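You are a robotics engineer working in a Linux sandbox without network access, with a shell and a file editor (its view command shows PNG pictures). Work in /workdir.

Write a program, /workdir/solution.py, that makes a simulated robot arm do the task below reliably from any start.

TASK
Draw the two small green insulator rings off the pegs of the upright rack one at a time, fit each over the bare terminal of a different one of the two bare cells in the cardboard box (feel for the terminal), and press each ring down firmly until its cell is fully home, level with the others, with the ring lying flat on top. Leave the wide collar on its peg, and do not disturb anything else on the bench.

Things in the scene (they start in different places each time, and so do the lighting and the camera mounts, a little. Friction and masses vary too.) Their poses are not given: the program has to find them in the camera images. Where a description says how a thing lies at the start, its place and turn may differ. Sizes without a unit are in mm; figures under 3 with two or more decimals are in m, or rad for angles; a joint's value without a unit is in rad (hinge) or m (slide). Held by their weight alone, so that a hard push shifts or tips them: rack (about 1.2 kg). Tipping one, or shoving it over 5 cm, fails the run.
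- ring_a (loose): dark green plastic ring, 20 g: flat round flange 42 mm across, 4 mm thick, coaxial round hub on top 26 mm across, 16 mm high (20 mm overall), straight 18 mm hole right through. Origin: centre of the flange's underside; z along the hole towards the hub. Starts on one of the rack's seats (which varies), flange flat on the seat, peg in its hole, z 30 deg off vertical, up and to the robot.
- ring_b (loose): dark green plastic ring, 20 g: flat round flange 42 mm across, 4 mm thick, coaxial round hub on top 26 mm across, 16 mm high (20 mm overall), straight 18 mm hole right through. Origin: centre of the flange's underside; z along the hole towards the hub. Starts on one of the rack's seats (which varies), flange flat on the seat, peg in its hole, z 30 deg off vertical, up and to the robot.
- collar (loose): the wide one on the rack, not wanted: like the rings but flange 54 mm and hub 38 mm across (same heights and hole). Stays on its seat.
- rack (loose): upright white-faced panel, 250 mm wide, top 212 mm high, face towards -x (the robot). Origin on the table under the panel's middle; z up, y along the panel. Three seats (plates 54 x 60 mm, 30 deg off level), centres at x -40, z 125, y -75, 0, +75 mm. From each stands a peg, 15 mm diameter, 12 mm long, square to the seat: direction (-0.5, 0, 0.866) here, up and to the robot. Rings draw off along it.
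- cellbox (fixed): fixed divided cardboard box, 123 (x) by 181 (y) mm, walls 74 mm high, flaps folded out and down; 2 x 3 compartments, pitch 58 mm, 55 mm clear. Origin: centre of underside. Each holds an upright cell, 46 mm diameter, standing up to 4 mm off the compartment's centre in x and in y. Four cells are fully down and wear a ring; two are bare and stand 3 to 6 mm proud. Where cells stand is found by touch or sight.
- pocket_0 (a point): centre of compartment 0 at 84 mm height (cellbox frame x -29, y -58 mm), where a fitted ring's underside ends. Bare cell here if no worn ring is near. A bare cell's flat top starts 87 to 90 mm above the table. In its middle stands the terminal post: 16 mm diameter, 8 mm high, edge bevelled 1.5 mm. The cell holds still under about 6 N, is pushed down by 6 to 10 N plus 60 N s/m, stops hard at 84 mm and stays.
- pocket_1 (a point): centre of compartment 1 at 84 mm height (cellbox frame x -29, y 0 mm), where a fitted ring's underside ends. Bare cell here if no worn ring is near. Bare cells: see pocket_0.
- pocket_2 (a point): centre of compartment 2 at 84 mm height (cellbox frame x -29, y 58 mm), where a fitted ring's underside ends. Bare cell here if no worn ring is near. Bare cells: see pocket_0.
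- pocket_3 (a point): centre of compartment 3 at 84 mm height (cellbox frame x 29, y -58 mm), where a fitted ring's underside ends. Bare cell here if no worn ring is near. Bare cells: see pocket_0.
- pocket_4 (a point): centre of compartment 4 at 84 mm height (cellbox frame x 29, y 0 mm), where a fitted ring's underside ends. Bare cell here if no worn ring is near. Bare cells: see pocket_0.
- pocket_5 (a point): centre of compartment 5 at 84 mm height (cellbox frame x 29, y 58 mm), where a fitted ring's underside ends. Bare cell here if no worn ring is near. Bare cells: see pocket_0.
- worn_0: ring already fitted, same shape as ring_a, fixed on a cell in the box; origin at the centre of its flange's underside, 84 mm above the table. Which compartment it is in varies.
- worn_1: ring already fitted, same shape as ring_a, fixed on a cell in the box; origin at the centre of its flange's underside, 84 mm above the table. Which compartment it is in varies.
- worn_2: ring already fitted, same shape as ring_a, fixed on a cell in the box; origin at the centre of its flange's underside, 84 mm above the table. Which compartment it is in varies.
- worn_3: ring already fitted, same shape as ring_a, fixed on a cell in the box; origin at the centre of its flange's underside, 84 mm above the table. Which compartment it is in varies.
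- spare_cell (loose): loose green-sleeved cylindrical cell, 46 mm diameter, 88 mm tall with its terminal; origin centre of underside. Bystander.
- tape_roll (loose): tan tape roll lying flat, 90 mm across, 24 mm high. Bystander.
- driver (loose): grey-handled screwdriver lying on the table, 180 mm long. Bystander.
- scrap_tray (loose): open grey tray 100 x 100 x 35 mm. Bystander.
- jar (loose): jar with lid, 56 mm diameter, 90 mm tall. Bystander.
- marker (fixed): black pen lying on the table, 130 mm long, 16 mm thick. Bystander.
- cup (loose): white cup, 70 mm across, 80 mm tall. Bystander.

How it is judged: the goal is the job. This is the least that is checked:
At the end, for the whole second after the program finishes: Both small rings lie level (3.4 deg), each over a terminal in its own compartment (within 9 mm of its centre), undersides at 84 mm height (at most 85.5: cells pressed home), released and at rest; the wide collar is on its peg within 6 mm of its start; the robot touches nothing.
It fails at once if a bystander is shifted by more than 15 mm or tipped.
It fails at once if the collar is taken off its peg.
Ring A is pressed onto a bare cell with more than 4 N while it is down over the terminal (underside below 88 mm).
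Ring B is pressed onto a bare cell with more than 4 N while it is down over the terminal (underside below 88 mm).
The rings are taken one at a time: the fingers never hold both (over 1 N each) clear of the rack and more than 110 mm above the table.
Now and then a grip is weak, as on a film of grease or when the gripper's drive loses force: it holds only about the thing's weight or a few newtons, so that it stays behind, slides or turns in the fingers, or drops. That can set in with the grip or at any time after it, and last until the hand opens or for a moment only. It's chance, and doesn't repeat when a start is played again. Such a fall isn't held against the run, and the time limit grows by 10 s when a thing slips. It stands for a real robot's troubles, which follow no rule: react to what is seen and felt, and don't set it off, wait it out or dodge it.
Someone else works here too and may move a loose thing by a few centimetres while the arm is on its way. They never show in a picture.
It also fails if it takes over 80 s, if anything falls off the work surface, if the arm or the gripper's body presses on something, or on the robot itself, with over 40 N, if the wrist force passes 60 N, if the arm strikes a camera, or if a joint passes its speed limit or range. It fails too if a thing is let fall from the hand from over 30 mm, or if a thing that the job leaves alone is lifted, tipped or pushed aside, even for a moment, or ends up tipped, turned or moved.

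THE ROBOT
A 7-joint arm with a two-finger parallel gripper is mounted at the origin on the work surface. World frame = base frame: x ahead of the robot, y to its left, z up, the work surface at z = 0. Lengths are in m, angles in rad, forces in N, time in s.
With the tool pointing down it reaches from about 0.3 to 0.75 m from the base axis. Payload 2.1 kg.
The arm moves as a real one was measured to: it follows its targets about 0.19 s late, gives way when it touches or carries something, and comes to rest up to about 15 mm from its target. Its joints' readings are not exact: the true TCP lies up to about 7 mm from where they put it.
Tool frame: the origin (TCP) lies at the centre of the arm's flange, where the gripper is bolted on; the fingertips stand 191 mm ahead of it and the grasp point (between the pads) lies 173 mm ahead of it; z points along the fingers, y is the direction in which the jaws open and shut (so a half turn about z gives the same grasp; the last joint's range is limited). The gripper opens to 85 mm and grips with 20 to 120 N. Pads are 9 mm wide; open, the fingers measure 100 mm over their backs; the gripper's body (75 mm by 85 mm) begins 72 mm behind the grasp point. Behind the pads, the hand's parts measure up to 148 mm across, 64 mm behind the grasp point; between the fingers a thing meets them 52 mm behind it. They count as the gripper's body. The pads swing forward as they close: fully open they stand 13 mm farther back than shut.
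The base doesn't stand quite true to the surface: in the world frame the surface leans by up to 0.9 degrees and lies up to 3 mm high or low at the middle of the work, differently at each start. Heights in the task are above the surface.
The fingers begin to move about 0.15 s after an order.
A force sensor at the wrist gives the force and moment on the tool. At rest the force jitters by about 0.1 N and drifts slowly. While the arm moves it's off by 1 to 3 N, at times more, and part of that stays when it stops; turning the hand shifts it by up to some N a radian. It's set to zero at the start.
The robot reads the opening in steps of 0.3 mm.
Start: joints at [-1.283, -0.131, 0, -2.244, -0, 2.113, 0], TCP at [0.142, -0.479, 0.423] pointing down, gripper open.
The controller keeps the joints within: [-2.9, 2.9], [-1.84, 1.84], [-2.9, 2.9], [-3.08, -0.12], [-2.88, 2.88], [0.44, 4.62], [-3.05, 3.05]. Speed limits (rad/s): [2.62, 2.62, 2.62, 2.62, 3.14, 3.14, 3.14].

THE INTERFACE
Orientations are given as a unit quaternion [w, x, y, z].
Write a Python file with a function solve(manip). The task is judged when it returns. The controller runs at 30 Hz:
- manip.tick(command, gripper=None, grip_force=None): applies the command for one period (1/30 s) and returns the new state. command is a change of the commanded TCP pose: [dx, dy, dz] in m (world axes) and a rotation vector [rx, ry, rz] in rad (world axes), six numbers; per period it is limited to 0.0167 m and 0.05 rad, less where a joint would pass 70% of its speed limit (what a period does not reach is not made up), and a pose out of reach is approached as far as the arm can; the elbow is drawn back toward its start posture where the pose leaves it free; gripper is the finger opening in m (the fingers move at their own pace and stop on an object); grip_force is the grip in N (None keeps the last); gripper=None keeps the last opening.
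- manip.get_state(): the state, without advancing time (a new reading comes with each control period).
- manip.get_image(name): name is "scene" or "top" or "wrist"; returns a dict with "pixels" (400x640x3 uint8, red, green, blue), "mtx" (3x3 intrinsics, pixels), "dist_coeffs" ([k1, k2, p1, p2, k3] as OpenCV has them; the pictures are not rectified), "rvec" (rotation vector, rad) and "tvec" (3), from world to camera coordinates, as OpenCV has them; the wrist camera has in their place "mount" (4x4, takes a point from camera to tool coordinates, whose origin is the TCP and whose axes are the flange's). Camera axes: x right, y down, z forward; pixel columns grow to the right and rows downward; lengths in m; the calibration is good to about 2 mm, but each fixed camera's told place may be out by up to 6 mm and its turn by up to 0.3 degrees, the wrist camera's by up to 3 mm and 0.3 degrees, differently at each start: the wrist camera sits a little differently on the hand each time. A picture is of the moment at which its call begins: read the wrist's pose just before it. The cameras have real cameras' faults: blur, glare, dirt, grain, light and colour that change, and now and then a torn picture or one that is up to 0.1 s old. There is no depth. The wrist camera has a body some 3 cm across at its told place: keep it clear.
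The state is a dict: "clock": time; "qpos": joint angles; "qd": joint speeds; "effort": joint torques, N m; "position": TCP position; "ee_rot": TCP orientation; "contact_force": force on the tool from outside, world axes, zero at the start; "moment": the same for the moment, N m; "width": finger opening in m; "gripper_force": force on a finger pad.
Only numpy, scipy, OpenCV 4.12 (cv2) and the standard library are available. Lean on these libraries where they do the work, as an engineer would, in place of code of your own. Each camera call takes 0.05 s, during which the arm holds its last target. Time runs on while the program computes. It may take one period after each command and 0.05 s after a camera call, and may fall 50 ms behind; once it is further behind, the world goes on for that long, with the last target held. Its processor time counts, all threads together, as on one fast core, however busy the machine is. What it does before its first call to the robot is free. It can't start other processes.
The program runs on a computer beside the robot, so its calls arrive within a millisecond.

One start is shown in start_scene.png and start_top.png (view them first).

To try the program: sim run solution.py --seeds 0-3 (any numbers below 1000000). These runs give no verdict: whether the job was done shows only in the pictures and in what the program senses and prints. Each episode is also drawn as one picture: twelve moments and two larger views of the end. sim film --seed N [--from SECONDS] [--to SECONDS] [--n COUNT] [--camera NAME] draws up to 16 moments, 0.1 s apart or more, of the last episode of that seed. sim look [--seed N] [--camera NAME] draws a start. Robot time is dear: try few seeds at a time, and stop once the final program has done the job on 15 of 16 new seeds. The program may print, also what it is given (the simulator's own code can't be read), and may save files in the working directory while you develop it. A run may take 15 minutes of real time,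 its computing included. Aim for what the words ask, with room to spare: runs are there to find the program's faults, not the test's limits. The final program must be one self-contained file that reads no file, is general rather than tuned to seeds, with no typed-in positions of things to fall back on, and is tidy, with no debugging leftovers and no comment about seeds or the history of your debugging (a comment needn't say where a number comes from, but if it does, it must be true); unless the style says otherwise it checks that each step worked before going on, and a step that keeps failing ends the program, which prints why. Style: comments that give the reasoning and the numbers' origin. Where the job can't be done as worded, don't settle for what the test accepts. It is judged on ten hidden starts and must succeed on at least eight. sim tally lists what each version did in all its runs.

View /workdir/start_scene.png

View /workdir/start_top.png

```bash
cd /workdir; ls -la; sim --help; sim run --help; sim film --help; sim look --help; nproc; python3 -c "import cv2, scipy; print(cv2.__version__, scipy.__version__)"
```

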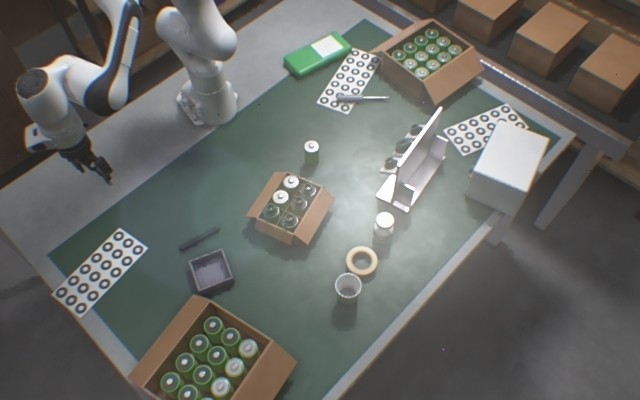

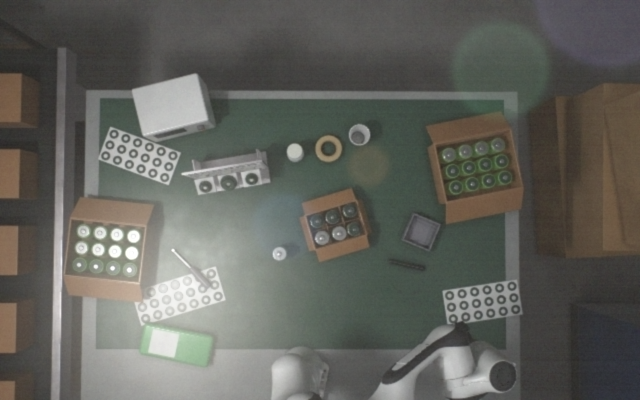

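```text
total 624
drwxr-xr-x  3 agent agent   4096 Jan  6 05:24 .
drwxr-xr-x 23 root  root    4096 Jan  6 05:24 ..
drwxr-xr-x  2 agent agent   4096 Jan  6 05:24 pics
-rw-r--r--  1 agent agent 322214 Jan  1  1970 start_scene.png
-rw-r--r--  1 agent agent 302914 Jan  1  1970 start_top.png
usage: sim [-h] {run,look,film,tally} ...

positional arguments:
  {run,look,film,tally}

options:
  -h, --help            show this help message and exit
usage: sim run [-h] [--seeds SEEDS] [--film] program

positional arguments:
  program

options:
  -h, --help     show this help message and exit
  --seeds SEEDS
  --film
usage: sim film [-h] [--seed SEED] [--from START] [--to STOP] [--n N]
                [--camera CAMERA]

options:
  -h, --help       show this help message and exit
  --seed SEED
  --from START
  --to STOP
  --n N
  --camera CAMERA
usage: sim look [-h] [--seed SEED] [--camera CAMERA]

options:
  -h, --help       show this help message and exit
  --seed SEED
  --camera CAMERA
4
4.12.0 1.16.1
```

```bash
cd /workdir; mkdir -p data; cat > probe0.py <<'E'
import numpy as np, pickle, time, os
def solve(m):
    s=m.get_state(); 
    out={'s':s}
    for n in ['scene','top','wrist']:
        out[n]=m.get_image(n)
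    k=len([f for f in os.listdir('data') if f.startswith('p0')])
    pickle.dump(out,open(f'data/p0_{time.time_ns()}.pkl','wb'))
    print(s)
    for n in ['scene','top','wrist']:
        print(n,{a:b for a,b in out[n].items() if a!='pixels'})
E
sim run probe0.py --seeds 0; ls -la pics data; sim look --seed 1 --camera top; sim look --seed 1 --camera wrist
```

```text
seed 0: ran (1.45 s)
  peaks (forces smoothed over 0.04 s; joint_speed as a share of its limit): {'wrist_N': 0.07, 'joint_speed': 0.0}
  printed:
    {'clock': 0.0, 'qpos': array([-1.28300216e+00, -1.31798308e-01,  7.98856682e-04, -2.24297366e+00,
           -1.44236638e-07,  2.11283325e+00,  4.50021326e-06]), 'qd': array([-5.70360075e-04, -4.44138540e-04, -8.81480196e-04,  3.53924565e-05,
            2.20037696e-04,  9.65215292e-04, -9.50791725e-04]), 'effort': array([ -0.19320288, -25.8478213 ,  -0.27448939,  22.99853653,
             0.67798485,   2.3458717 ,   0.03780978]), 'position': array([ 0.14235383, -0.47947654,  0.42341316]), 'ee_rot': array([ 5.37884031e-04,  8.01433725e-01, -5.98083016e-01,  6.32903101e-04]), 'contact_force': array([0., 0., 0.]), 'moment': array([-0.00169411, -0.00109581, -0.0025482 ]), 'gripper_force': 0.0, 'width': 0.08534599999999999}
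    scene {'mtx': array([[539.6,   0. , 319.5],
           [  0. , 539.6, 199.5],
           [  0. ,   0. ,   1. ]]), 'dist_coeffs': array([0., 0., 0., 0., 0.]), 'rvec': array([ 2.42454123,  0.97276296, -0.26780543]), 'tvec': array([-0.37703824, -0.31763016,  1.8755682 ])}
    top {'mtx': array([[535.28,   0.  , 319.5 ],
           [  0.  , 535.28, 199.5 ],
           [  0.  ,   0.  ,   1.  ]]), 'dist_coeffs': array([0., 0., 0., 0., 0.]), 'rvec': array([ 2.18020611, -2.1967852 ,  0.05549366]), 'tvec': array([-0.06366974,  0.59015073,  1.80808478])}
    wrist {'mtx': array([[391.36,   0.  , 322.73],
           [  0.  , 390.91, 199.64],
           [  0.  ,   0.  ,   1.  ]]), 'dist_coeffs': array([-5.458e-02,  6.029e-02,  8.000e-05,  9.400e-04, -1.958e-02]), 'mount': array([[-1.00629084e-04,  9.62328539e-01,  2.71889265e-01,
            -7.77799955e-02],
           [-9.99999972e-01, -1.54444167e-04,  1.76531239e-04,
             1.45109249e-02],
           [ 2.11872760e-04, -2.71889239e-01,  9.62328528e-01,
             1.92048878e-02],
           [ 0.00000000e+00,  0.00000000e+00,  0.00000000e+00,
             1.00000000e+00]])}
1 run
data:
total 2260
drwxr-xr-x 2 agent agent    4096 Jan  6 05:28 .
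drwxr-xr-x 4 agent agent    4096 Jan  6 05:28 ..
-rw-r--r-- 1 agent agent 2305916 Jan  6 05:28 p0_1799213291193184698.pkl

pics:
total 8
drwxr-xr-x 2 agent agent 4096 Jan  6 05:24 .
drwxr-xr-x 4 agent agent 4096 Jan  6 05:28 ..
picture: /workdir/pics/look_1.png
picture: /workdir/pics/look_2.png
```

View /workdir/pics/look_1.png

View /workdir/pics/look_2.png

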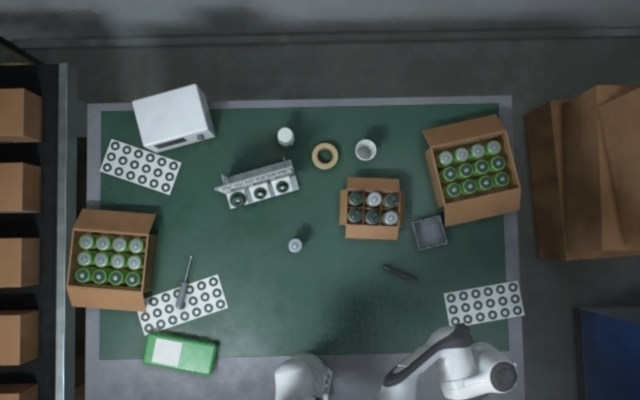

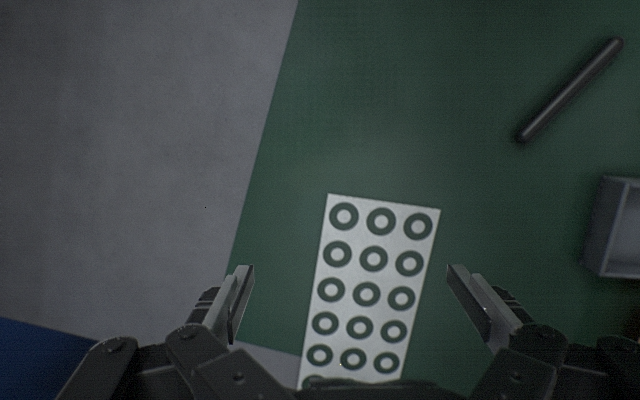

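```bash
cd /workdir; sim run probe0.py --seeds 1-11 | grep -E "^seed"; cat > v0.py <<'E'
import pickle,glob,cv2,numpy as np
fs=sorted(glob.glob('data/p0*'))
ims=[]
for f in fs:
    d=pickle.load(open(f,'rb'));c=d['top']
    # rectified at z=0.1
    X,Y=np.meshgrid(np.arange(0.85,0.25,-0.0015),np.arange(0.55,-0.4,-0.0015),indexing='ij')
    P=np.stack([X,Y,X*0+0.1],-1).reshape(-1,3)
    uv=cv2.projectPoints(P,c['rvec'],c['tvec'],c['mtx'],c['dist_coeffs'])[0].reshape(*X.shape,2).astype(np.float32)
    ims.append(cv2.remap(c['pixels'],uv[...,0],uv[...,1],cv2.INTER_CUBIC)[...,::-1])
    R=cv2.Rodrigues(c['rvec'])[0]; print(-R.T@c['tvec'], d['wrist']['mount'][:3,3])
cv2.imwrite('pics/a.png',np.vstack([np.hstack(ims[i:i+3]) for i in range(0,12,3)]))
E
python3 v0.py
```

View /workdir/pics/a.png

```text
seed 1: ran (1.45 s)
seed 2: ran (1.45 s)
seed 3: ran (1.45 s)
seed 4: ran (1.45 s)
seed 5: ran (1.45 s)
seed 6: ran (1.45 s)
seed 7: ran (1.45 s)
seed 8: ran (1.45 s)
seed 9: ran (1.45 s)
seed 10: ran (1.45 s)
seed 11: ran (1.45 s)
[ 0.48394421 -0.08092598  1.83868194] [-0.07778     0.01451092  0.01920489]
[ 0.48904304 -0.05347437  1.85828396] [-0.0777798   0.01450855  0.01920302]
[ 0.47247369 -0.0574274   1.8617164 ] [-0.07777894  0.01450852  0.01920215]
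[ 0.4626962  -0.06288515  1.85952577] [-0.07777899  0.01451042  0.01920355]
[ 0.48342986 -0.06317676  1.86447378] [-0.07778036  0.01450744  0.01920279]
[ 0.47642636 -0.06697864  1.84742428] [-0.07777887  0.01451018  0.01920325]
[ 0.5228767  -0.07398852  1.85369619] [-0.07777946  0.01450905  0.01920304]
[ 0.50758722 -0.04422539  1.85317028] [-0.07777804  0.01450852  0.01920127]
[ 0.44981989 -0.08685528  1.84152829] [-0.07777932  0.01450567  0.01920053]
[ 0.49510524 -0.04572201  1.86200226] [-0.07778251  0.01450789  0.01920522]
[ 0.46204189 -0.05396135  1.86439906] [-0.07777921  0.0145056   0.01920037]
[ 0.52181926 -0.07534794  1.86957356] [-0.07778064  0.01450976  0.0192047 ]
```

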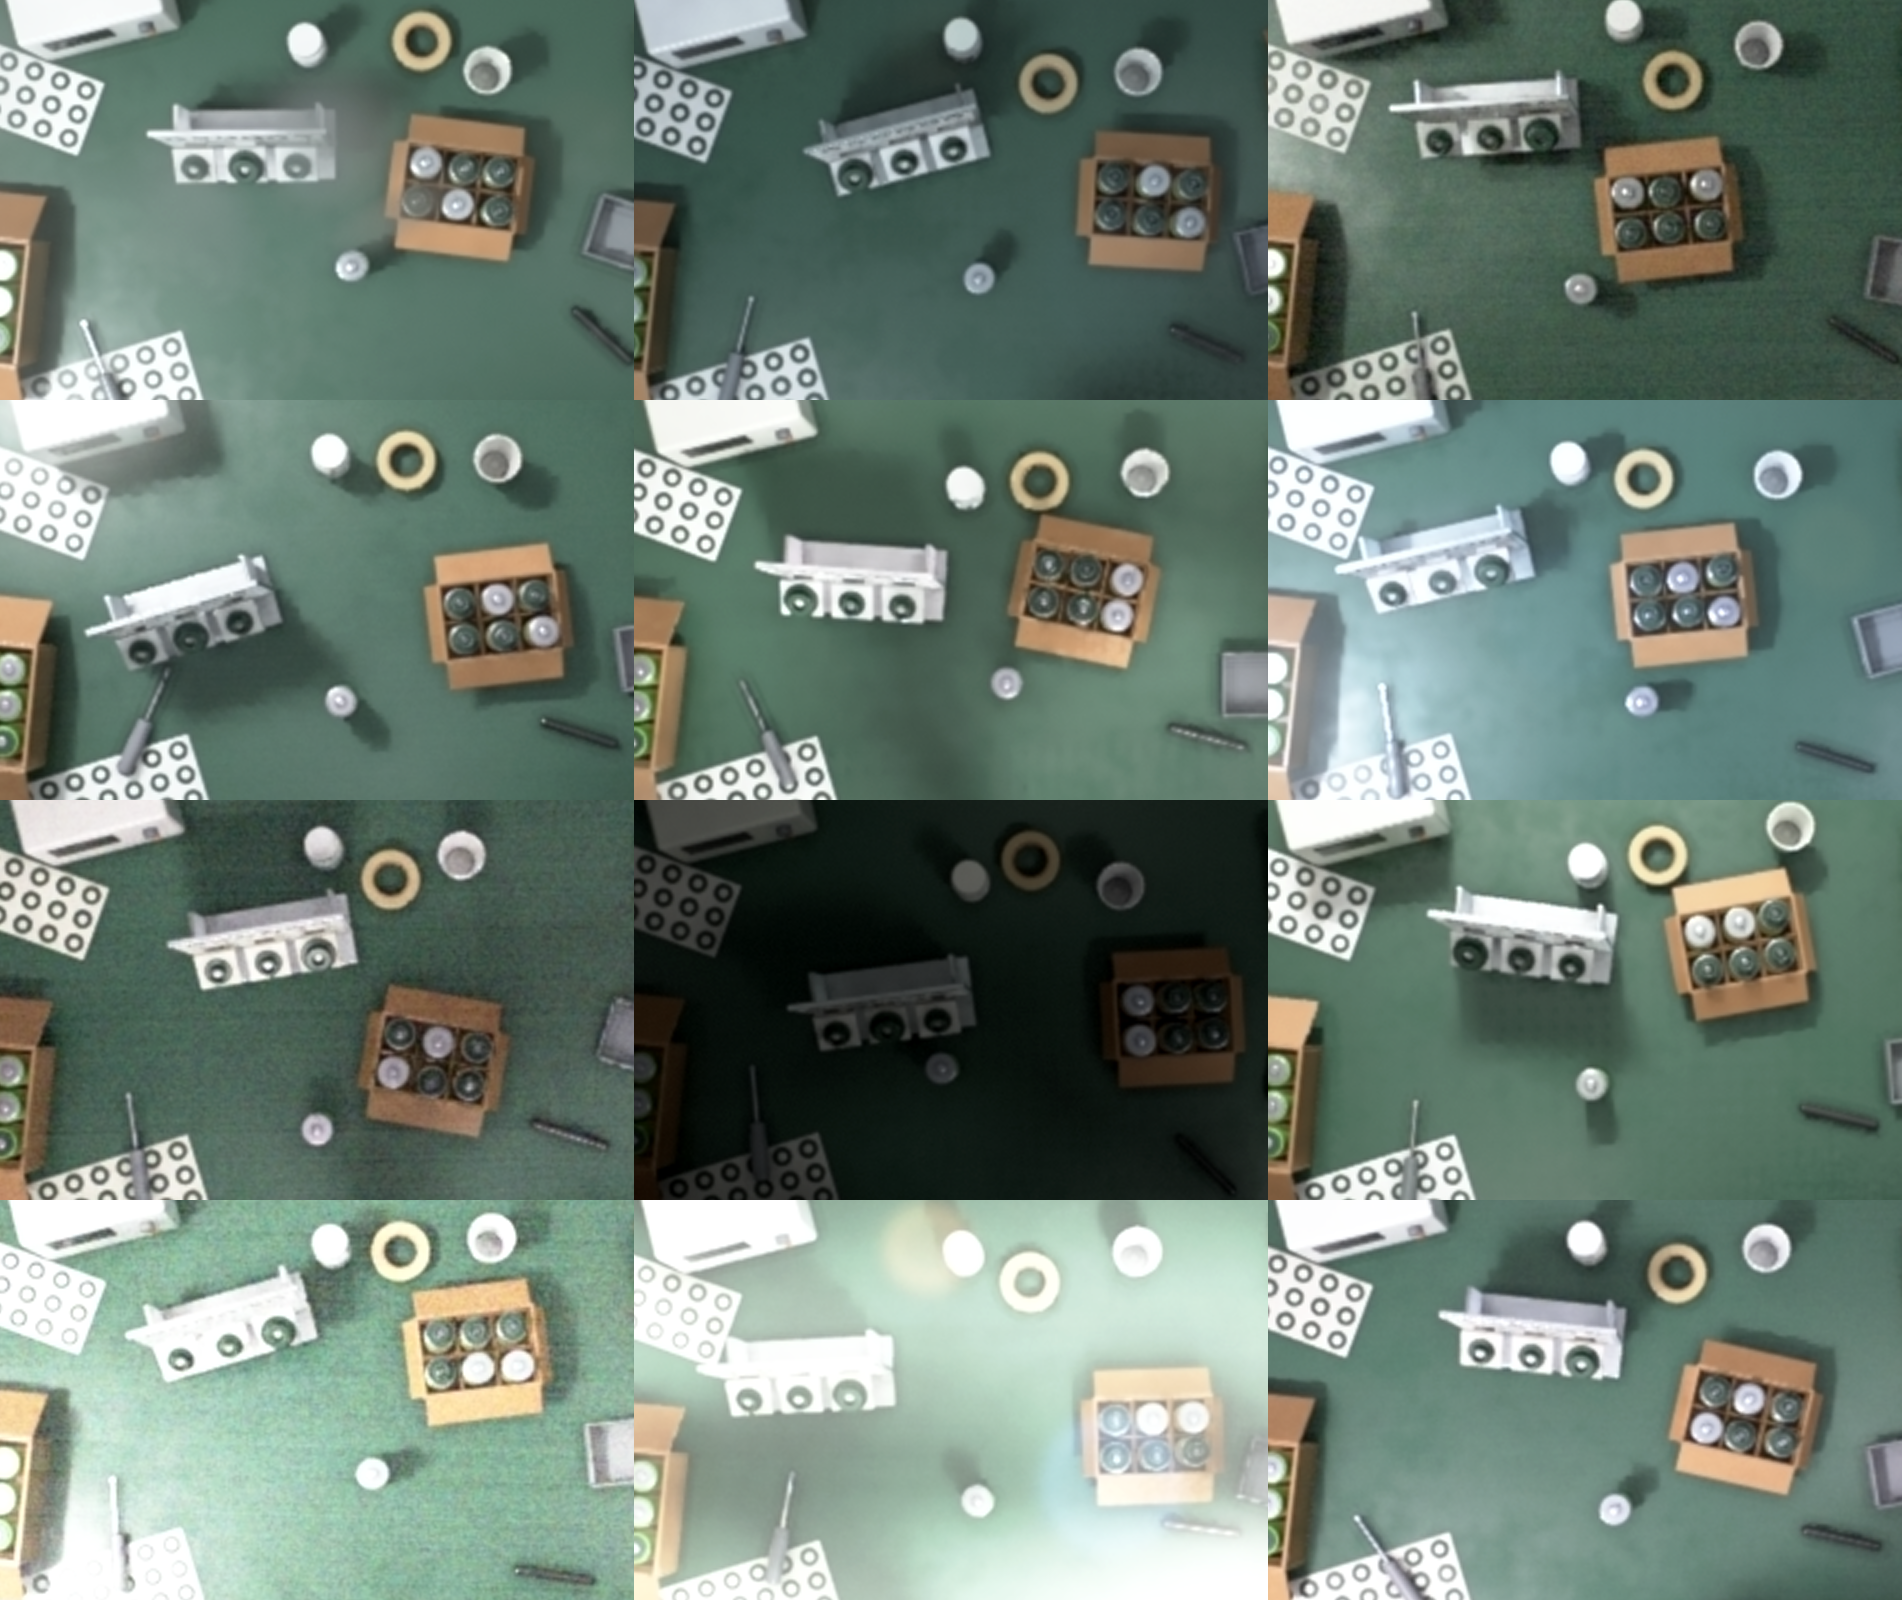

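```bash
cd /workdir; cat > v1.py <<'E'
import pickle,glob,cv2,numpy as np
fs=sorted(glob.glob('data/p0*'))
ims=[]
for k in [2,4,11]:
    d=pickle.load(open(fs[k],'rb'));c=d['top']
    ims.append(cv2.resize(c['pixels'][110:290,160:440,::-1],None,fx=4,fy=4,interpolation=cv2.INTER_CUBIC))
cv2.imwrite('pics/a.png',np.vstack(ims[:2]))
cv2.imwrite('pics/b.png',np.vstack([np.hstack([pickle.load(open(f,'rb'))['wrist']['pixels'][...,::-1] for f in fs[i:i+3]]) for i in range(0,12,3)]))
E
python3 v1.py
```

View /workdir/pics/a.png

View /workdir/pics/b.png

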